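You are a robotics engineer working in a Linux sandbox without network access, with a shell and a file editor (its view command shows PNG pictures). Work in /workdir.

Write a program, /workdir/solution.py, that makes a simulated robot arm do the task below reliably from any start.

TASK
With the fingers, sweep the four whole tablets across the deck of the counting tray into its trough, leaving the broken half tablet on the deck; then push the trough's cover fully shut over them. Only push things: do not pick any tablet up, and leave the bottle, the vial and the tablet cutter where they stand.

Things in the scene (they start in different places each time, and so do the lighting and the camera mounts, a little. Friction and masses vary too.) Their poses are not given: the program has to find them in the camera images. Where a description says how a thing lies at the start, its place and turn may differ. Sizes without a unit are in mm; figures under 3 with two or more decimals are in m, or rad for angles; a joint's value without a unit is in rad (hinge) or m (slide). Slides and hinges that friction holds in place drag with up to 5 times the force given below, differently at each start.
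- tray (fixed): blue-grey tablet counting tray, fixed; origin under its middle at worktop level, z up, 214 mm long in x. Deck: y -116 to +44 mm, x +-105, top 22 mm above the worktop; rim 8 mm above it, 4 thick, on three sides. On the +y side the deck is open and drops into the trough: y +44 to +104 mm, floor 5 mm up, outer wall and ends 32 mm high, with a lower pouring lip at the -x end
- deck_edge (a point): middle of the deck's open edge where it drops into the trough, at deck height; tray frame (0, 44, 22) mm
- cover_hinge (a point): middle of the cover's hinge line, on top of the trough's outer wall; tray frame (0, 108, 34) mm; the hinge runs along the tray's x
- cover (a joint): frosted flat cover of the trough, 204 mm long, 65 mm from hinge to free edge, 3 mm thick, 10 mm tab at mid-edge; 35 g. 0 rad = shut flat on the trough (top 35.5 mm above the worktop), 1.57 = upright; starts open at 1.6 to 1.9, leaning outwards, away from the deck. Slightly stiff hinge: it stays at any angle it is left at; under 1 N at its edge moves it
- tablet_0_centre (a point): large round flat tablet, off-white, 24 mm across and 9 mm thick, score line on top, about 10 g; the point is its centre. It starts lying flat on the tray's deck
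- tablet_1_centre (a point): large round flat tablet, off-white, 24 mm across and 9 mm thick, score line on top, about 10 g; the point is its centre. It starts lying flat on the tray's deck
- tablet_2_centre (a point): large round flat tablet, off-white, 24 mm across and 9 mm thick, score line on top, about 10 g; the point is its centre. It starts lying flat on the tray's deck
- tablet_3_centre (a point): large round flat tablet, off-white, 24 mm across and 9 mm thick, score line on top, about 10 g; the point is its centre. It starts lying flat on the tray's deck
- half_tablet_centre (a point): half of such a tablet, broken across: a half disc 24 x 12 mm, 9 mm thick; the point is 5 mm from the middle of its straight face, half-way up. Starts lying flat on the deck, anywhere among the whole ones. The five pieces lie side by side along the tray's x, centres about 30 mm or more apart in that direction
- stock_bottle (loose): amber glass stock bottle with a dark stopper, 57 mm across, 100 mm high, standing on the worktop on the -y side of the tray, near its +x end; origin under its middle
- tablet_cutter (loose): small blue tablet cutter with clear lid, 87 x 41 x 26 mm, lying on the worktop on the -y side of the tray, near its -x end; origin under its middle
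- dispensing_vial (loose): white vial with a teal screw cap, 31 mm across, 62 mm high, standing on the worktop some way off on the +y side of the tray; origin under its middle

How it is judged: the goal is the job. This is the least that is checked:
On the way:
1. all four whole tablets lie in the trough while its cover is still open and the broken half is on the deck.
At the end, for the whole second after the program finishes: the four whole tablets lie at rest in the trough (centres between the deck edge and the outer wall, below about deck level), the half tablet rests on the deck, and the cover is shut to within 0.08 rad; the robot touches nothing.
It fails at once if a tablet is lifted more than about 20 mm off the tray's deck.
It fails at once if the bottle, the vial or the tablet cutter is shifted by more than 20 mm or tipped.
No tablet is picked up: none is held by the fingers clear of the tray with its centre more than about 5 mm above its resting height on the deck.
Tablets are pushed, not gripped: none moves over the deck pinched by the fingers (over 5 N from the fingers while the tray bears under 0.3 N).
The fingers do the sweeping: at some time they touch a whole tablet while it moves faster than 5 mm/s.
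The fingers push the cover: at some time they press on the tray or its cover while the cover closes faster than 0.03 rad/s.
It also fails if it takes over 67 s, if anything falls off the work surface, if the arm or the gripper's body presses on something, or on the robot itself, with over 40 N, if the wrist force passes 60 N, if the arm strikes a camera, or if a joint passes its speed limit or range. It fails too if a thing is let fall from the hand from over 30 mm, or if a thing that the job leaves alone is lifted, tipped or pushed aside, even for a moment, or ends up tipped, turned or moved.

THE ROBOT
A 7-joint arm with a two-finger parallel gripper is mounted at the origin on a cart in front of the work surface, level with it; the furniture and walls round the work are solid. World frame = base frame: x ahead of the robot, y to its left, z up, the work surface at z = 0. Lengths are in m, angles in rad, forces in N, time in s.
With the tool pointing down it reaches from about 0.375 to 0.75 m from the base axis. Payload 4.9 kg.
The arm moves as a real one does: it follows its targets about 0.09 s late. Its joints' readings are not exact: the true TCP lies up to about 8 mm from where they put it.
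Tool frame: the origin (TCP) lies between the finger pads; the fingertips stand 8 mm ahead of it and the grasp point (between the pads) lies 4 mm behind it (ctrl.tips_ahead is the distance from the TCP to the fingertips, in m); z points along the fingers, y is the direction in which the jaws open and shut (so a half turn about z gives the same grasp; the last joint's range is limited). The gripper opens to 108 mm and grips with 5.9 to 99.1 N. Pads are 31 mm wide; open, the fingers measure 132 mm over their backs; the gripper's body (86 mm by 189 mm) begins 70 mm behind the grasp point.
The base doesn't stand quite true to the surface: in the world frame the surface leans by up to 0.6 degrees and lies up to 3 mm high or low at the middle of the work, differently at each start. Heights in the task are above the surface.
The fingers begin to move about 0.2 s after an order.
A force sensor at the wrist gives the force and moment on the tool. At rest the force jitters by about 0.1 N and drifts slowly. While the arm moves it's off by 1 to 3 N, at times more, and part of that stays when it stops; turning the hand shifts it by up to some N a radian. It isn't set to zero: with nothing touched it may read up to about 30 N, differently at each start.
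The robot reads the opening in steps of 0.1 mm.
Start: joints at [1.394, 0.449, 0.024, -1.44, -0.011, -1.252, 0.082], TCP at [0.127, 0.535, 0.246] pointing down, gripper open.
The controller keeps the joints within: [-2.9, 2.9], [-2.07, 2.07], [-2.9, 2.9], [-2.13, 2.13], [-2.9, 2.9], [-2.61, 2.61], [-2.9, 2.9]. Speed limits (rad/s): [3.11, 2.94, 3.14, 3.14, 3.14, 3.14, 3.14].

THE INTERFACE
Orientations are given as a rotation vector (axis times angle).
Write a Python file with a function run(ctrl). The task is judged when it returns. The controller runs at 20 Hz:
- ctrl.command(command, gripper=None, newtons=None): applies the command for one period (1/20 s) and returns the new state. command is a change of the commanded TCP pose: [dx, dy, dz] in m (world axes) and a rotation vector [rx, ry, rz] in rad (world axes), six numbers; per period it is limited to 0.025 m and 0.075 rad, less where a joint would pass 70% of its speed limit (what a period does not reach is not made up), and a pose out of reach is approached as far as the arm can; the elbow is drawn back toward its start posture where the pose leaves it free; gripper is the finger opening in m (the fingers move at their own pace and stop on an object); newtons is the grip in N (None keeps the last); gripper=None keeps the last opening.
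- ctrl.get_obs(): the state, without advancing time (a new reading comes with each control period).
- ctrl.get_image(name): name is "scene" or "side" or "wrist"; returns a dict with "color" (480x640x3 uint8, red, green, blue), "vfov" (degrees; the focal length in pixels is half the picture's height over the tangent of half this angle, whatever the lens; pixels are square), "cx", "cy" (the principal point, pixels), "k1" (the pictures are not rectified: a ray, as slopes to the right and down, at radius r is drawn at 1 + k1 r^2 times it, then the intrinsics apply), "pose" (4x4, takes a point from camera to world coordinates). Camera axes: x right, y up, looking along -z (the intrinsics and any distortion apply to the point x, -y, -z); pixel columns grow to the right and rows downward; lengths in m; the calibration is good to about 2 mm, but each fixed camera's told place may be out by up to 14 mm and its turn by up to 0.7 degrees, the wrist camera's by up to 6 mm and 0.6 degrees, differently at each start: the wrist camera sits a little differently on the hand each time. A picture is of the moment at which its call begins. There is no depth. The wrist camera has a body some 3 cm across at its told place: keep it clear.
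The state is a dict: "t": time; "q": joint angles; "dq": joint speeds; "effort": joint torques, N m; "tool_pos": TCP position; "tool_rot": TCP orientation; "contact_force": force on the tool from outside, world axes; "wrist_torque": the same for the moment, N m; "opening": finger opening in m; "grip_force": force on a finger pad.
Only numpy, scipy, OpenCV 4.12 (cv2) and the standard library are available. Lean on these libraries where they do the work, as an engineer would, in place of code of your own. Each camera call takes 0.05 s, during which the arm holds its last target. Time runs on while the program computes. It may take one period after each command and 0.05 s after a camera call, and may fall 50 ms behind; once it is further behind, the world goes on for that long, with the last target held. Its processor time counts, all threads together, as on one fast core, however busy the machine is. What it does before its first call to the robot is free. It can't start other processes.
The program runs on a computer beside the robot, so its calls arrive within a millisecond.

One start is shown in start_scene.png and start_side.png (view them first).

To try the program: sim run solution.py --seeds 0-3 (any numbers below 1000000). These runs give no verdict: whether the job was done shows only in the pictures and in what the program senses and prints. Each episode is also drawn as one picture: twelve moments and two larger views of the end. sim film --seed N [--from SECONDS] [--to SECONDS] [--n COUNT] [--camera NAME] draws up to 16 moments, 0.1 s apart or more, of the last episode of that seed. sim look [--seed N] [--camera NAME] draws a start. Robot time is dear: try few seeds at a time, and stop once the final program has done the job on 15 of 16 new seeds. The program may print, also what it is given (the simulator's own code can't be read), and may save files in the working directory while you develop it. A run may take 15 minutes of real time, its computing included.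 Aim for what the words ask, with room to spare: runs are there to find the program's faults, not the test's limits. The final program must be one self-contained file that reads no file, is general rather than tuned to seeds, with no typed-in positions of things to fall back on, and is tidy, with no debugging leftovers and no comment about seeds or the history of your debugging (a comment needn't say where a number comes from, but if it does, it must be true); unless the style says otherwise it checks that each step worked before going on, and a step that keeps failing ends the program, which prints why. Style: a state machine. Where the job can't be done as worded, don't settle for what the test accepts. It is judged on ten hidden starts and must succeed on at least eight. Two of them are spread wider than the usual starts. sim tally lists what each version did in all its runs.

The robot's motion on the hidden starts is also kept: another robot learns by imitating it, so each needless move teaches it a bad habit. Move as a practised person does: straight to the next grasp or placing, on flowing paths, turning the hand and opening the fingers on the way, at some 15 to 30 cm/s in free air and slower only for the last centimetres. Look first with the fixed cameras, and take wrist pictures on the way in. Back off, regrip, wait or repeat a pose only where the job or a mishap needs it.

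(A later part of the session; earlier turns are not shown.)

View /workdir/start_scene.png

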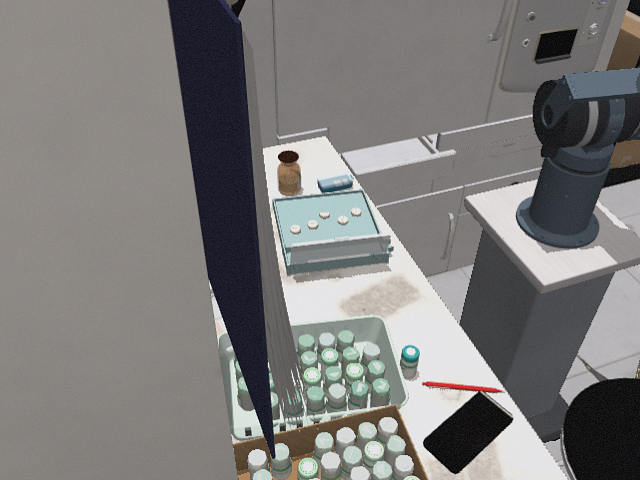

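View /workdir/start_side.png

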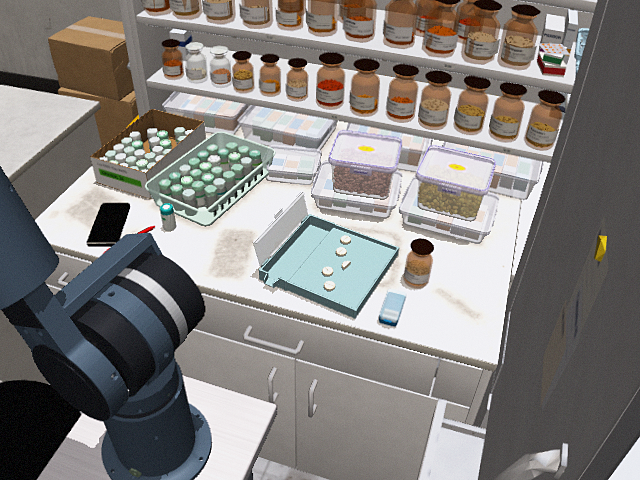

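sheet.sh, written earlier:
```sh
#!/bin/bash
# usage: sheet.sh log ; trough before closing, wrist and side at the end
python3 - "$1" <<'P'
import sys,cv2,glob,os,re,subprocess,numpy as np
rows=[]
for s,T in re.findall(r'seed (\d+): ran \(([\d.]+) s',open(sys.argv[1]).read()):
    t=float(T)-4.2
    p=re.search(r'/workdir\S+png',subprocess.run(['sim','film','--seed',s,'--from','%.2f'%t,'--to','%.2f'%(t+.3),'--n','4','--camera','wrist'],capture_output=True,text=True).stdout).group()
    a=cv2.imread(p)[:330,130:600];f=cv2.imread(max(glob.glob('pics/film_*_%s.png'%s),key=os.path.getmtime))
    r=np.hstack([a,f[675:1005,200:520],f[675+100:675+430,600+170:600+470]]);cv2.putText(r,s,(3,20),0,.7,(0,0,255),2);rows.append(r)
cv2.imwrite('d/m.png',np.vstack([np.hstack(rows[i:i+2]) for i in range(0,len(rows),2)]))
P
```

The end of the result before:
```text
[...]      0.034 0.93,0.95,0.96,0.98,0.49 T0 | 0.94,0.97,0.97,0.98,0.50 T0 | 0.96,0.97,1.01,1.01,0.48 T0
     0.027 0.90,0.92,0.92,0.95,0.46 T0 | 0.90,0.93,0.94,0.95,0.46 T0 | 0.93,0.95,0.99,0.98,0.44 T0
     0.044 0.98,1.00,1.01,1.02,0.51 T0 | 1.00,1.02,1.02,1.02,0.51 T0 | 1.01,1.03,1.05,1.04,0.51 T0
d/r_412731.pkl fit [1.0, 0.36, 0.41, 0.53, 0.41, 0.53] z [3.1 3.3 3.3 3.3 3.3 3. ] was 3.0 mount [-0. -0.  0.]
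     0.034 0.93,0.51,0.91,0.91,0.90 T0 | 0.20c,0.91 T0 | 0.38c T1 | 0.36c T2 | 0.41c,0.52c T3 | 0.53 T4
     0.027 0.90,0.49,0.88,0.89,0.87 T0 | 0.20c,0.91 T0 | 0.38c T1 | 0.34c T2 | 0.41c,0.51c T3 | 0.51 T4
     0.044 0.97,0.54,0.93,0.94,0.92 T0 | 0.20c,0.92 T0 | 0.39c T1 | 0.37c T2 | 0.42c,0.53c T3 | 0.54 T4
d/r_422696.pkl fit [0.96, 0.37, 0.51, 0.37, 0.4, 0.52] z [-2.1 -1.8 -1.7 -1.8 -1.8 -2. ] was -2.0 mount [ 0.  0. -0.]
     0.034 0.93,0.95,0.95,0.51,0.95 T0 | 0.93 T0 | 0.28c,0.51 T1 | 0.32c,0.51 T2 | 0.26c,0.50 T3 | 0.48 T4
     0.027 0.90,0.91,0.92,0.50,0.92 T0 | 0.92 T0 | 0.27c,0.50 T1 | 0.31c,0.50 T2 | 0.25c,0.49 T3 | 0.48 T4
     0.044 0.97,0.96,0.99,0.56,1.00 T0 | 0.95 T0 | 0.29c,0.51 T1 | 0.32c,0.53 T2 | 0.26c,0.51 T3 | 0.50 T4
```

```bash
cd /workdir; cat -n solution.py
```

```bash
cd /workdir; cat allseq.py; cat sheet.sh; cat mk.sh; sim tally
```

```text
     1	"""Sweep the whole tablets into the counting tray's trough and shut its cover.
     2	
     3	A fixed camera finds the tray roughly. Wrist pictures then fit the tray's outline and
     4	the fingertips together, which takes the camera-mount and joint errors out of the
     5	finger-to-tablet distance. The hand points down with the jaws along the tray's y, so
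     6	the broad back of one finger sweeps each tablet and the back of the other shuts the
     7	cover, while the narrow side of the gripper's body faces whatever is behind the tray.
     8	
     9	Lengths are in m. Points are in the tray's frame unless stated otherwise.
    10	"""
    11	from collections import deque, namedtuple
    12	
    13	import cv2
    14	import numpy as np
    15	from scipy.spatial.transform import Rotation
    16	
    17	cv2.setNumThreads(1)
    18	
    19	# Tray, cover and tablets
    20	HALF_LENGTH, BACK_Y, RIM_Z = 0.1084, -0.1189, 0.029     # outline of the rim's rounded top
    21	RIM_THICKNESS = 0.005
    22	DECK_Z = 0.022
    23	DECK_EDGE_Y = 0.044
    24	WALL_Y, WALL_Z = 0.106, 0.0323                          # outline of the trough's outer wall
    25	HINGE = np.array([0.108, 0.034])
    26	COVER_HALF_THICKNESS = 0.0015
    27	TABLET_RADIUS = 0.012
    28	TABLET_THICKNESS = 0.009
    29	PIECE_RADIUS = 0.013            # bounds a whole tablet or the half about its centre
    30	TABLET_COUNT = 4
    31	PALE_LIMITS = (0.034, 0.027, 0.044)     # tints that may divide tablet from tray, likeliest first
    32	
    33	# Hand, in the tool frame
    34	FINGER_HALF_WIDTH = 0.015
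    35	FINGER_THICKNESS = 0.0105       # at the tip
    36	FINGER_TAPER = 0.037            # gain in thickness per length behind the tip
    37	FINGER_LENGTH = 0.082
    38	CARRIAGE_FRONT = 0.021          # tool x of the edge that hides the bottom of a wrist picture
    39	OPENING = 0.003
    40	FINGER_BACK = OPENING / 2 + FINGER_THICKNESS
    41	
    42	# Motion; heights are those of the fingertips
    43	PERIOD = 0.05
    44	SMOOTHING = 5                   # periods over which the path's corners are rounded
    45	FAST, BRISK, GENTLE, LANDING, CREEP = 0.28, 0.22, 0.14, 0.06, 0.009
    46	TURN_RATE = 0.9
    47	SURVEY_POINT = np.array([-0.055, -0.012, 0.230])
    48	SECOND_LOOKS = np.array([[-0.066, -0.035, 0.230], [-0.066, 0.015, 0.230]])
    49	HOVER_Z = DECK_Z + 0.021
    50	RUN_UP = 0.013
    51	# The stroke is brisk and rises as it passes the deck's edge: a slow or level one can
    52	# wedge the tipping tablet between the finger and the trough's floor.
    53	SWEEP_SPEED = 0.30
    54	FOLLOW_THROUGH = (0.4, 0.8, 1.0, 1.0)   # share of the lift, by period from the push's last
    55	SWEEP_Z = DECK_Z + 0.0035
    56	SWEEP_END_Y = DECK_EDGE_Y + 0.031
    57	COVER_X = -0.073                # from here the wrist camera sees all four tablets
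    58	COVER_LEVER = 0.050
    59	OVER_COVER_Z = 0.122
    60	BEHIND_COVER_Y = 0.160
    61	
    62	# Forces in N
    63	DECK_BUMP_FORCE = 11.0
    64	BUMP_FORCE = 18.0               # above the drag of the cover's hinge
    65	PRESS_LIMIT = 35.0
    66	SEATED_FORCE = 4.0              # rise over that drag when the cover is home
    67	
    68	MAX_TRIES = 3
    69	TIME_LIMIT = 60.0
    70	
    71	Piece = namedtuple("Piece", "xy area length clipped")   # area, and length in x, in tablets
    72	
    73	
    74	class Mishap(Exception):
    75	    """A step did not work; the job goes on from the named state."""
    76	
    77	    def __init__(self, why, resume):
    78	        super().__init__(why)
    79	        self.resume = resume
    80	
    81	
    82	class Bump(Exception):
    83	    """The hand met an unexpected force."""
    84	
    85	
    86	# ---------------------------------------------------------------- geometry
    87	
    88	def rigid(six):
    89	    """4x4 pose from a position and a rotation vector."""
    90	    pose = np.eye(4)
    91	    pose[:3, :3] = cv2.Rodrigues(np.asarray(six[3:], float))[0]
    92	    pose[:3, 3] = six[:3]
    93	    return pose
    94	
    95	
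    96	def apply(pose, points):
    97	    return np.asarray(points) @ pose[:3, :3].T + pose[:3, 3]
    98	
    99	
   100	def tool_pose(obs):
   101	    return rigid(np.r_[obs["tool_pos"], obs["tool_rot"]])
   102	
   103	
   104	def segment(start, end, count):
   105	    """Points along a model edge, each with the edge's direction."""
   106	    start, end = np.array(start, float), np.array(end, float)
   107	    direction = (end - start) / np.linalg.norm(end - start)
   108	    return np.c_[np.linspace(start, end, count), np.tile(direction, (count, 1))]
   109	
   110	
   111	def tray_outline(camera_x):
   112	    """The tray's outline, anticlockwise, for a camera above it or beyond its +x end."""
   113	    x, z = (HALF_LENGTH, RIM_Z) if camera_x < HALF_LENGTH + 0.004 else (HALF_LENGTH - 0.0005, 0)
   114	    return np.vstack([
   115	        segment((x, -0.110, z), (x, 0.036, z), 24),
   116	        segment((0.060, WALL_Y, WALL_Z), (-0.060, WALL_Y, WALL_Z), 16),
   117	        segment((-HALF_LENGTH, 0.036, RIM_Z), (-HALF_LENGTH, -0.110, RIM_Z), 24),
   118	        segment((-0.098, BACK_Y, RIM_Z), (0.098, BACK_Y, RIM_Z), 28)])
   119	
   120	
   121	def finger_outline(side, opening, tip):
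   122	    """Tip, back and pad edges of one open finger in the tool frame, anticlockwise."""
   123	    pad, front = opening / 2, FINGER_HALF_WIDTH
   124	
   125	    def back(behind):
   126	        return front, side * (pad + FINGER_THICKNESS + FINGER_TAPER * behind), tip - behind
   127	
   128	    edges = [(back(0.035), back(0.004), 10),
   129	             ((front, side * (pad + 0.009), tip), (front, side * (pad + 0.0045), tip), 8),
   130	             ((0.011, side * pad, tip - 0.001), (-0.006, side * pad, tip - 0.001), 6)]
   131	    return np.vstack([segment(a, b, n) if side > 0 else segment(b, a, n) for a, b, n in edges])
   132	
   133	
   134	# ---------------------------------------------------------------- vision
   135	
   136	def sample(image, pixels):
   137	    pixels = pixels.astype(np.float32)
   138	    return cv2.remap(image, pixels[..., 0], pixels[..., 1], cv2.INTER_LINEAR,
   139	                     borderMode=cv2.BORDER_REPLICATE)
   140	
   141	
   142	class View:
   143	    """One picture, its camera model and the arm's state when it was taken."""
   144	
   145	    def __init__(self, ctrl, name, velocity=(0.0, 0.0, 0.0)):
   146	        self.obs = ctrl.get_obs()
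   147	        self.velocity = np.array(velocity)      # of the camera, world axes
   148	        image = ctrl.get_image(name)
   149	        self.pose = np.array(image["pose"])
   150	        self.height, self.width = image["color"].shape[:2]
   151	        self.focal = self.height / 2 / np.tan(np.radians(image["vfov"]) / 2)
   152	        self.centre = np.array([image["cx"], image["cy"]])
   153	        self.k1 = image["k1"]
   154	        red, green, _ = cv2.split(
   155	            cv2.GaussianBlur(image["color"].astype(np.float32), (0, 0), 0.8))
   156	        self.brightness = red + green + 7
   157	        # The tray has more green than red, by the same share in light and shadow. Blue is
   158	        # left out: white balance can turn an overexposed tablet blue.
   159	        self.tint = (green - red) / self.brightness
   160	        self.unhidden = np.zeros((self.height, self.width), np.uint8)
   161	        self.unhidden[3:-3, 3:-3] = 255
   162	
   163	    def project(self, camera, points):
   164	        """Pixels of points, given the camera's pose in the same frame as the points."""
   165	        local = (np.asarray(points) - camera[:3, 3]) @ camera[:3, :3]
   166	        slope = local[..., :2] * [1, -1] / -local[..., 2:]
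   167	        radius2 = np.minimum((slope ** 2).sum(-1, keepdims=True), 1.5)
   168	        return self.centre + self.focal * slope * (1 + self.k1 * radius2)
   169	
   170	    def project_edges(self, camera, edges):
   171	        """Pixels and outward normals of outline points."""
   172	        pixels = self.project(camera, edges[:, :3])
   173	        along = self.project(camera, edges[:, :3] + 0.001 * edges[:, 3:]) - pixels
   174	        along /= np.linalg.norm(along, axis=1, keepdims=True)
   175	        return pixels, np.c_[-along[:, 1], along[:, 0]]
   176	
   177	    def rectify(self, camera, xs, ys, z):
   178	        """Tint and visibility on a level grid, indexed [x, y]."""
   179	        x, y = np.meshgrid(xs, ys, indexing="ij")
   180	        pixels = self.project(camera, np.stack([x, y, np.full_like(x, z)], -1))
   181	        return sample(self.tint, pixels), sample(self.unhidden, pixels) > 250
   182	
   183	    def mask_hand(self, camera, tip):
   184	        """Mark what the hand hides, given the camera's pose in the tool frame."""
   185	        root, pad = tip - FINGER_LENGTH, self.obs["opening"] / 2
   186	        row = self.project(camera, (CARRIAGE_FRONT, 0, root))[1]
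   187	        self.unhidden[int(row) - 6:] = 0
   188	        for side in (-1, 1):
   189	            corners = [(x, side * y, z) for x in (-0.017, 0.017)
   190	                       for y in (pad - 0.002, pad + 0.015) for z in (root, tip + 0.001)]
   191	            hull = cv2.convexHull(self.project(camera, corners).astype(np.int32))
   192	            cv2.fillConvexPoly(self.unhidden, hull, 0)
   193	
   194	
   195	def find_steps(image, pixels, normals, reach, half_width=1.0):
   196	    """Where the image falls most steeply along each normal, and by how much."""
   197	    offsets = np.arange(-reach - 0.5, reach + 1.0, 0.5)
   198	    line = pixels[:, None] + offsets[:, None] * normals[:, None]
   199	    across = half_width * normals[:, None]
   200	    fall = sample(image, line - across) - sample(image, line + across)
   201	    rows, peak = np.arange(len(pixels)), fall[:, 1:-1].argmax(1) + 1
   202	    before, best, after = (fall[rows, peak + i] for i in (-1, 0, 1))
   203	    shift = (after - before) / np.maximum(2 * best - before - after, 1e-6)
   204	    return pixels + (offsets[peak] + 0.25 * np.clip(shift, -1, 1))[:, None] * normals, best
   205	
   206	
   207	def search_tray(view, camera, xs, ys, yaws, blur):
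   208	    """Best (x, y, yaw) of a tray-sized tinted patch on a grid, or None if there is none.
   209	
   210	    blur is how far a slanted view smears the tray's outline."""
   211	    tint, visible = view.rectify(camera, xs, ys, RIM_Z - blur)
   212	    if visible.mean() < 0.1:
   213	        return None
   214	    low, high = np.percentile(tint[visible], [30, 94])
   215	    patch = np.clip((tint - low) / max(high - low, 0.035), 0, 1) ** 2
   216	    patch = np.where(visible, patch, 0.3).astype(np.float32)
   217	    span = np.arange(-38, 39) * (xs[1] - xs[0])
   218	    dx, dy = np.meshgrid(span, span, indexing="ij")
   219	    best_score, best = 0.3, None
   220	    for yaw in yaws:
   221	        x, y = dx * np.cos(yaw) + dy * np.sin(yaw), dy * np.cos(yaw) - dx * np.sin(yaw)
   222	        outside = np.maximum.reduce([abs(x) - HALF_LENGTH - blur, y - WALL_Y, BACK_Y - y])
   223	        inner, ring = outside < 0, (outside > 0) & (outside < 0.02)
   224	        kernel = (inner / inner.sum() - ring / ring.sum()).astype(np.float32)
   225	        _, score, _, (j, i) = cv2.minMaxLoc(cv2.filter2D(patch, -1, kernel))
   226	        if score > best_score:
   227	            best_score, best = score, (xs[i], ys[j], yaw)
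   228	    return best
   229	
   230	
   231	class Estimate:
   232	    """Iterated Kalman estimate of the tray's pose and the wrist camera's mount error.
   233	
   234	    state[:6] is the tray in the frame the joint readings report; state[6:12] corrects
   235	    the camera's told pose in the tool frame; state[12] is how long before that pose
   236	    the middle of the exposure lies."""
   237	
   238	    SPREAD = np.array([0.02, 0.02, 0.008, 0.007, 0.007, 0.05] + [0.005] * 3 + [0.007] * 3 + [0.006])
   239	    DRIFT = np.array([0.0004] * 3 + [0.001] * 3 + [0.0] * 7)   # joint error, picture to picture
   240	    EDGE_NOISE = 1.2            # pixels; points on one edge do not err independently
   241	    BLUR_TIME = 0.03            # s; an edge is trusted no better than it moves in this time
   242	
   243	    def __init__(self, x, y, yaw, tip):
   244	        self.state = np.r_[x, y, 0, 0, 0, yaw, np.zeros(6), 0.005]
   245	        self.covariance = np.diag(self.SPREAD ** 2)
   246	        self.tip = tip
   247	
   248	    @property
   249	    def tray(self):
   250	        return rigid(self.state[:6])
   251	
   252	    def camera_in_tool(self, view, state):
   253	        return rigid(state[6:12]) @ np.linalg.solve(tool_pose(view.obs), view.pose)
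   254	
   255	    def camera_in_tray(self, view, state):
   256	        in_world = tool_pose(view.obs) @ self.camera_in_tool(view, state)
   257	        in_world[:3, 3] -= state[12] * view.velocity
   258	        return np.linalg.solve(rigid(state[:6]), in_world)
   259	
   260	    def solve(self, start, covariance, misfit, scale):
   261	        """Robust Gauss-Newton from start; returns state, covariance and misfits.
   262	
   263	        The misfits are in pixels, scaled down for edges that the motion blurs."""
   264	        prior, state = np.linalg.inv(covariance), start.copy()
   265	        errors = misfit(state)
   266	        jacobian = np.array([misfit(state + step) - errors for step in 1e-6 * np.eye(13)]).T / 1e-6
   267	        sharpness = 1 / np.hypot(1, self.BLUR_TIME * jacobian[:, 12] / self.EDGE_NOISE)
   268	        jacobian, errors = sharpness[:, None] * jacobian, sharpness * errors
   269	        for _ in range(5):
   270	            weights = 1 / (1 + (errors / scale) ** 2) / self.EDGE_NOISE ** 2
   271	            information = prior + jacobian.T @ (weights[:, None] * jacobian)
   272	            state += np.linalg.solve(
   273	                information, prior @ (self.state - state) - jacobian.T @ (weights * errors))
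   274	            errors = sharpness * misfit(state)
   275	        return state, np.linalg.inv(information), errors
   276	
   277	    def fit_fingers(self, view):
   278	        """Calibrate the camera's mount on the open fingers; True if they were found."""
   279	        camera = self.camera_in_tool(view, self.state)
   280	        darkness = -np.log(view.brightness)
   281	        shifts = np.mgrid[-24:25, -24:25].reshape(2, -1).T
   282	        points, found, directions = [], [], []
   283	        for side in (-1, 1):
   284	            edges = finger_outline(side, view.obs["opening"], self.tip)
   285	            pixels, normals = view.project_edges(camera, edges)
   286	            tried = pixels + shifts[:, None]
   287	            contrast = sample(darkness, tried - 2 * normals) - sample(darkness, tried + 2 * normals)
   288	            best = np.clip(contrast, -0.5, 0.5).sum(1).argmax()
   289	            points.append(edges[:, :3])
   290	            found.append(find_steps(-view.brightness, tried[best], normals, 2)[0])
< truncated lines 291-420 >
...nd([dx, dy, dz, 0.0, 0.0, turn], gripper=self.opening)
   421	        self.velocity = (obs["tool_pos"] - self.obs["tool_pos"]) / (obs["t"] - self.obs["t"])
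   422	        self.obs, self.sent = obs, target
   423	        if np.linalg.norm(self.force) > self.force_limit:
   424	            raise Bump
   425	        self.rest_force += 0.03 * self.force      # follow the sensor's slow drift
   426	
   427	    def follow(self, references):
   428	        for self.reference in references:
   429	            self.tick()
   430	
   431	    def leg(self, goal, speed):
   432	        """References for a straight move to goal."""
   433	        change = goal - self.reference
   434	        duration = max(np.linalg.norm(change[:3]) / speed, abs(change[3]) / TURN_RATE)
   435	        return np.linspace(self.reference, goal, max(1, round(duration / PERIOD)) + 1)[1:]
   436	
   437	    def swing(self, goal):
   438	        """Go round the base to goal, with the hand turned and easing off before the end."""
   439	        ends = np.array([[np.hypot(x, y), np.arctan2(y, x), z, yaw]
   440	                         for x, y, z, yaw in (self.reference, goal)])
   441	        change = ends[1] - ends[0]
   442	        length = np.linalg.norm([change[0], change[1] * ends[:, 0].mean(), change[2]])
   443	        steps = max(1, round(max(length / FAST, abs(change[3]) / TURN_RATE) / PERIOD))
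   444	        pace = np.interp(np.arange(steps + 3)[::-1], [0, 8], [0.5, 1.0])
   445	        progress = np.minimum(np.outer(np.cumsum(pace) / pace.sum(), [1, 1, 1, 1.15]), 1)
   446	        radius, bearing, z, yaw = (ends[0] + progress * change).T
   447	        self.follow(np.c_[radius * np.cos(bearing), radius * np.sin(bearing), z, yaw])
   448	
   449	    def settle(self, periods):
   450	        self.follow([self.reference] * periods)
   451	
   452	    def stop(self):
   453	        """Come to rest at the end of the path."""
   454	        self.force_limit = np.inf
   455	        self.settle(SMOOTHING + 2)
   456	
   457	    def halt(self):
   458	        """Drop the rest of the path, and any pressure on what the hand touches."""
   459	        self.reference = np.r_[self.obs["tool_pos"], self.sent[3]]
   460	        self.recent.extend([self.reference] * SMOOTHING)
   461	
   462	
   463	# ---------------------------------------------------------------- the job
   464	
   465	class Job:
   466	    """The state machine: each state is a method that returns the next one."""
   467	
   468	    def __init__(self, ctrl):
   469	        self.ctrl = ctrl
   470	        self.arm = Arm(ctrl)
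   471	        self.estimate = None
   472	        self.calibrated = False
   473	        self.surveys = 0
   474	        self.pale_limit = PALE_LIMITS[0]
   475	        self.felt_rise = 0.0        # how much higher the deck was felt than seen
   476	        self.wholes, self.half = [], None
   477	        self.last_lane = None
   478	
   479	    def run(self):
   480	        state, mishaps = self.find_tray, {}
   481	        while state is not None:
   482	            if self.ctrl.get_obs()["t"] > TIME_LIMIT:
   483	                return self.give_up("out of time")
   484	            try:
   485	                state = self.attempt(state)
   486	            except Mishap as mishap:
   487	                name = state.__name__
   488	                mishaps[name] = mishaps.get(name, 0) + 1
   489	                if mishaps[name] >= MAX_TRIES:
   490	                    return self.give_up(f"{name} keeps failing: {mishap}")
   491	                print(f"{name}: {mishap}; trying again")
   492	                state = mishap.resume
   493	        print("Done: four tablets in the trough, the half on the deck, the cover shut.")
   494	
   495	    def attempt(self, state):
   496	        try:
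   497	            return state()
   498	        except Bump:
   499	            _, y, height = self.tips()
   500	            self.arm.halt()
   501	            self.lift(height + 0.02)
   502	            if DECK_Z < height < SWEEP_Z + 0.003 and y + FINGER_BACK < DECK_EDGE_Y:
   503	                self.felt_rise += height - DECK_Z
   504	            raise Mishap(f"the hand met something {1000 * height:.0f} mm above the worktop",
   505	                         state if state == self.close_cover else self.survey) from None
   506	
   507	    def give_up(self, why):
   508	        print("Stopped:", why)
   509	        if self.estimate is not None:
   510	            self.lift(OVER_COVER_Z)
   511	        self.arm.stop()
   512	
   513	    # Moves of the point midway between the fingertips, in the tray's frame
   514	
   515	    def goal(self, point):
   516	        tcp = apply(self.estimate.tray, point) + [0, 0, self.ctrl.tips_ahead + self.felt_rise]
   517	        return np.r_[tcp, self.estimate.state[5]]
   518	
   519	    def tips(self):
   520	        world = self.arm.obs["tool_pos"] - np.array([0, 0, self.ctrl.tips_ahead + self.felt_rise])
   521	        return apply(np.linalg.inv(self.estimate.tray), world)
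   522	
   523	    def leg(self, point, speed):
   524	        return self.arm.leg(self.goal(point), speed)
   525	
   526	    def move(self, point, speed):
   527	        self.arm.follow(self.leg(point, speed))
   528	
   529	    def lift(self, height):
   530	        """Rise straight up to at least height, whatever the force."""
   531	        self.arm.force_limit = np.inf
   532	        rise = max(0.0, height - self.tips()[2])
   533	        self.arm.follow(self.arm.leg(self.arm.reference + [0, 0, rise, 0], BRISK))
   534	        self.arm.force_limit = BUMP_FORCE
   535	
   536	    # States
   537	
   538	    def find_tray(self):
   539	        """Find the tray within the arm's reach with a fixed camera."""
   540	        xs, ys = np.arange(0.25, 0.85, 0.005), np.arange(-0.5, 0.4, 0.005)
   541	        for name in ("side", "scene"):
   542	            view = View(self.ctrl, name)
   543	            place = search_tray(view, view.pose, xs, ys, np.arange(-0.6, 0.61, 0.05), 0.013)
   544	            if place is not None:
   545	                self.estimate = Estimate(*place, self.ctrl.tips_ahead)
   546	                return self.survey
   547	        raise Mishap("the fixed cameras do not show the tray", self.find_tray)
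   548	
   549	    def survey(self):
   550	        """Pass high over the tray; locate it, the fingers and all five pieces."""
   551	        if self.tips()[2] < OVER_COVER_Z:
   552	            self.lift(OVER_COVER_Z)
   553	        if self.surveys == 0:
   554	            self.arm.swing(self.goal(SURVEY_POINT))
   555	        else:
   556	            self.move(SECOND_LOOKS[self.surveys % 2], BRISK)
   557	            self.arm.settle(SMOOTHING)
   558	        self.surveys += 1
   559	        view = View(self.ctrl, "wrist", self.arm.velocity)
   560	        self.calibrated = self.calibrated or self.estimate.fit_fingers(view)
   561	        if not self.calibrated:
   562	            raise Mishap("the fingers are not clear in the wrist picture", self.survey)
   563	        if not self.estimate.recentre(view) or self.estimate.fit_tray(view, (12, 5, 2)) < 0.45:
   564	            raise Mishap("the tray's outline is not clear in the wrist picture", self.survey)
   565	        for self.pale_limit in PALE_LIMITS:
   566	            deck, trough = self.estimate.pieces(view, self.pale_limit)
   567	            self.wholes = [piece.xy for piece in deck if is_whole(piece)]
   568	            halves = [piece.xy for piece in deck if not is_whole(piece)]
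   569	            if len(halves) == 1 and len(self.wholes) + count_tablets(trough) == TABLET_COUNT:
   570	                break
   571	        else:
   572	            raise Mishap(f"{len(self.wholes)} whole and {len(halves)} half tablets seen on the "
   573	                         f"deck, {count_tablets(trough)} in the trough", self.survey)
   574	        self.half, self.last_lane = halves[0], None
   575	        self.arm.opening = OPENING
   576	        return self.sweep if self.wholes else self.close_cover
   577	
   578	    def lane(self, index):
   579	        """Where the fingers land behind a tablet, and the room beside their lane."""
   580	        x, y = self.wholes[index]
   581	        start = max(y - TABLET_RADIUS - RUN_UP - FINGER_BACK,
   582	                    BACK_Y + RIM_THICKNESS + FINGER_BACK + 0.004)
   583	        offsets = np.linspace(-0.005, 0.005, 21)
   584	        room = HALF_LENGTH - RIM_THICKNESS - FINGER_HALF_WIDTH - abs(x + offsets)
   585	        for other in self.wholes[:index] + self.wholes[index + 1:] + [self.half]:
   586	            if other[1] > start - FINGER_BACK - PIECE_RADIUS - 0.01:
   587	                gap = abs(x + offsets - other[0]) - FINGER_HALF_WIDTH - PIECE_RADIUS
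   588	                room = np.minimum(room, gap)
   589	        best = np.argmax(np.minimum(room, 0.009) - 0.1 * abs(offsets))
   590	        return x + offsets[best], start, room[best]
   591	
   592	    def next_tablet(self):
   593	        """Work toward the robot, leaving a tight lane until its neighbour has gone."""
   594	        self.wholes.sort(key=lambda xy: -xy[0])
   595	        rooms = [self.lane(index)[2] for index in range(len(self.wholes))]
   596	        if max(rooms) < -0.001:
   597	            raise Mishap("no tablet has a clear lane to the trough", self.survey)
   598	        return int(np.argmax(np.minimum(rooms, 0.004)))
   599	
   600	    def check_deck(self):
   601	        """Check that only the expected pieces are on the deck; returns those in the trough."""
   602	        view = View(self.ctrl, "wrist", self.arm.velocity)
   603	        self.estimate.fit_tray(view, (7, 2))
   604	        deck, trough = self.estimate.pieces(view, self.pale_limit)
   605	        for piece in deck:
   606	            known = min(self.wholes + [self.half], key=lambda xy: np.linalg.norm(xy - piece.xy))
   607	            if np.linalg.norm(known - piece.xy) > PIECE_RADIUS + 0.002:
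   608	                raise Mishap("a piece lies on the deck where none should", self.survey)
   609	            if not piece.clipped:
   610	                known[:] = piece.xy
   611	        return trough
   612	
   613	    def await_fingers(self):
   614	        for _ in range(30):
   615	            if self.arm.obs["opening"] < OPENING + 0.01:
   616	                return
   617	            self.arm.settle(1)
   618	        raise Mishap("the fingers do not close", self.survey)
   619	
   620	    def stroke(self, x, y):
   621	        """Sweep along a lane from y, lifting to the hover height in the follow-through."""
   622	        self.arm.reference = self.goal((x, y, SWEEP_Z))
   623	        push = self.leg((x, SWEEP_END_Y - FINGER_BACK, SWEEP_Z), SWEEP_SPEED)
   624	        path = np.vstack([push, [push[-1]] * (len(FOLLOW_THROUGH) - 1)])
   625	        path[-len(FOLLOW_THROUGH):, 2] += (HOVER_Z - SWEEP_Z) * np.array(FOLLOW_THROUGH)
   626	        self.arm.follow(path)
   627	
   628	    def sweep(self):
   629	        """Land behind one whole tablet and push it over the deck's edge."""
   630	        index = self.next_tablet()
   631	        x, y, _ = self.lane(index)
   632	        if self.last_lane is None:
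   633	            self.move((x, y, HOVER_Z + 0.014), BRISK)
   634	            self.move((x, y, HOVER_Z), GENTLE)
   635	            self.check_deck()
   636	            self.await_fingers()
   637	            x, y, _ = self.lane(index)
   638	        else:
   639	            self.move((x, y, HOVER_Z), FAST)
   640	        self.arm.force_limit = DECK_BUMP_FORCE
   641	        self.move((x, y, SWEEP_Z), LANDING)
   642	        trough = self.check_deck()              # the hand is slowest here: little blur
   643	        last_lane_in_sight = self.last_lane is not None and 0 < self.last_lane - x < 0.09
   644	        if last_lane_in_sight and not trough:
   645	            raise Mishap("the swept tablet is not in the trough", self.survey)
   646	        x, y, _ = self.lane(index)
   647	        if self.wholes[index][1] - TABLET_RADIUS - FINGER_BACK - y < 0.7 * RUN_UP:
   648	            self.arm.settle(SMOOTHING - 2)      # too near the back rim to round the corner
   649	        self.stroke(x, y)
   650	        del self.wholes[index]
   651	        self.last_lane = x
   652	        return self.sweep if self.wholes else self.check_trough
   653	
   654	    def check_trough(self):
   655	        """While rising toward the cover, count the tablets in the trough."""
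   656	        self.arm.force_limit = BUMP_FORCE
   657	        y = SWEEP_END_Y - FINGER_BACK
   658	        self.move((COVER_X, y, OVER_COVER_Z - 0.004), BRISK)
   659	        self.move((COVER_X, y + 0.030, OVER_COVER_Z), BRISK)
   660	        count = count_tablets(self.check_deck())
   661	        if count != TABLET_COUNT:
   662	            raise Mishap(f"{count} tablets seen in the trough", self.survey)
   663	        return self.close_cover
   664	
   665	    def on_cover(self, angle):
   666	        """Where the fingers are when their rear edge bears on the cover at this angle."""
   667	        along = np.array([-np.cos(angle), np.sin(angle)])
   668	        outward = np.array([np.sin(angle), np.cos(angle)])
   669	        y, z = HINGE + COVER_LEVER * along + COVER_HALF_THICKNESS * outward
   670	        return np.array([COVER_X, y + FINGER_BACK, z])
   671	
   672	    def close_cover(self):
   673	        """Reach over the cover, draw it round its hinge and press it home."""
   674	        upright = self.on_cover(np.pi / 2)
   675	        if self.tips()[2] < upright[2]:
   676	            self.lift(OVER_COVER_Z)
   677	        self.move((COVER_X, BEHIND_COVER_Y, OVER_COVER_Z), BRISK)
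   678	        self.move((COVER_X, BEHIND_COVER_Y, upright[2] - 0.002), GENTLE)
   679	        self.move(upright, GENTLE)
   680	        for angle in np.linspace(np.pi / 2, 0.2, 13)[1:]:
   681	            self.move(self.on_cover(angle), GENTLE)
   682	        self.move(self.on_cover(0.045), 0.04)
   683	        self.arm.force_limit = PRESS_LIMIT
   684	        drag = []
   685	        for reference in self.leg(self.on_cover(-0.11), CREEP):
   686	            self.arm.follow([reference])
   687	            drag.append(self.arm.obs["contact_force"][2])
   688	            if len(drag) > 3 and drag[-1] > np.median(drag[:3]) + SEATED_FORCE:
   689	                break
   690	        else:
   691	            raise Mishap("the fingers did not feel the cover seat", self.close_cover)
   692	        gap = self.tips()[2] - self.on_cover(0.0)[2]
   693	        self.arm.halt()
   694	        if gap > 0.003:
   695	            raise Mishap(f"the cover stops {1000 * gap:.0f} mm short of shut", self.close_cover)
   696	        return self.withdraw
   697	
   698	    def withdraw(self):
   699	        self.lift(HINGE[1] + 0.05)
   700	        self.arm.stop()
   701	        return None
   702	
   703	
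   704	def run(ctrl):
   705	    Job(ctrl).run()
```

```text
from seq import *
import glob
for f in sorted(glob.glob('d/r_*.pkl')):
    L,I=pickle.load(open(f,'rb'))
    for lim in(0.034,0.027,0.044):
        LIM[0]=lim;o=seq(L,I)
        if lim==.034: print(f,'fit',[round(float(a[0]),2) for a in o],'z',np.array([a[1][2] for a in o])*1e3,'was %.1f'%(L[-1][2][2]*1e3),'mount',(o[-1][1]-np.r_[L[-1][2],0][:13])[6:9]*1e3)
        print('    ',lim,' | '.join(','.join('%.2f'%p.area+'c'*int(p.clipped) for p in a[2])+' T%d'%S.count_tablets(a[3]) for a in o[:8]))
#!/bin/bash
# usage: sheet.sh log ; trough before closing, wrist and side at the end
python3 - "$1" <<'P'
import sys,cv2,glob,os,re,subprocess,numpy as np
rows=[]
for s,T in re.findall(r'seed (\d+): ran \(([\d.]+) s',open(sys.argv[1]).read()):
    t=float(T)-4.2
    p=re.search(r'/workdir\S+png',subprocess.run(['sim','film','--seed',s,'--from','%.2f'%t,'--to','%.2f'%(t+.3),'--n','4','--camera','wrist'],capture_output=True,text=True).stdout).group()
    a=cv2.imread(p)[:330,130:600];f=cv2.imread(max(glob.glob('pics/film_*_%s.png'%s),key=os.path.getmtime))
    r=np.hstack([a,f[675:1005,200:520],f[675+100:675+430,600+170:600+470]]);cv2.putText(r,s,(3,20),0,.7,(0,0,255),2);rows.append(r)
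cv2.imwrite('d/m.png',np.vstack([np.hstack(rows[i:i+2]) for i in range(0,len(rows),2)]))
P
mk () 
{ 
    python3 - "$1" <<'E'
import sys
x=open(sys.argv[1]).read() if sys.argv[1] else ''
open('dev.py','w').write(open('solution.py').read()+open('harness.py').read().replace('#EXTRA',x))
E

}
versions 1-2: 6 runs
version 3, dev.py: 1 runs, on seeds 1; peak wrist force 6 N, highest fall 1 mm, largest shift of a thing to be left alone 0 mm
version 4, dev.py: 2 runs, on seeds 5,25; peak wrist force 14 N, highest fall 2 mm, largest shift of a thing to be left alone 0 mm
version 5, dev.py: 1 runs, on seeds 5; peak wrist force 16 N, highest fall 6 mm, largest shift of a thing to be left alone 0 mm
version 6, dev.py: 4 runs, on seeds 0-3; peak wrist force 16 N, highest fall 5 mm, largest shift of a thing to be left alone 0 mm
version 7, dev.py: 1 runs, on seeds 25; peak wrist force 20 N, highest fall 5 mm, largest shift of a thing to be left alone 0 mm
version 8, dev.py: 1 runs, on seeds 25; peak wrist force 10 N, highest fall 5 mm, largest shift of a thing to be left alone 0 mm
version 9, dev.py: 1 runs, on seeds 25; peak wrist force 26 N, highest fall 4 mm, largest shift of a thing to be left alone 0 mm
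version 10, solution.py: 6 runs, on seeds 1000-1005; peak wrist force 15 N, highest fall 5 mm, largest shift of a thing to be left alone 0 mm
version 11, dev.py: 2 runs, on seeds 1002,1005; peak wrist force 12 N, highest fall 4 mm, largest shift of a thing to be left alone 0 mm
version 12, dev.py: 2 runs, on seeds 1002,1005; peak wrist force 14 N, highest fall 5 mm, largest shift of a thing to be left alone 0 mm
version 13, solution.py: 8 runs, on seeds 2000-2007; peak wrist force 14 N, highest fall 5 mm, largest shift of a thing to be left alone 0 mm
version 14, dev.py: 2 runs, on seeds 2000,2003; peak wrist force 2 N, highest fall 0 mm, largest shift of a thing to be left alone 0 mm
The program as it stands hasn't run.
```

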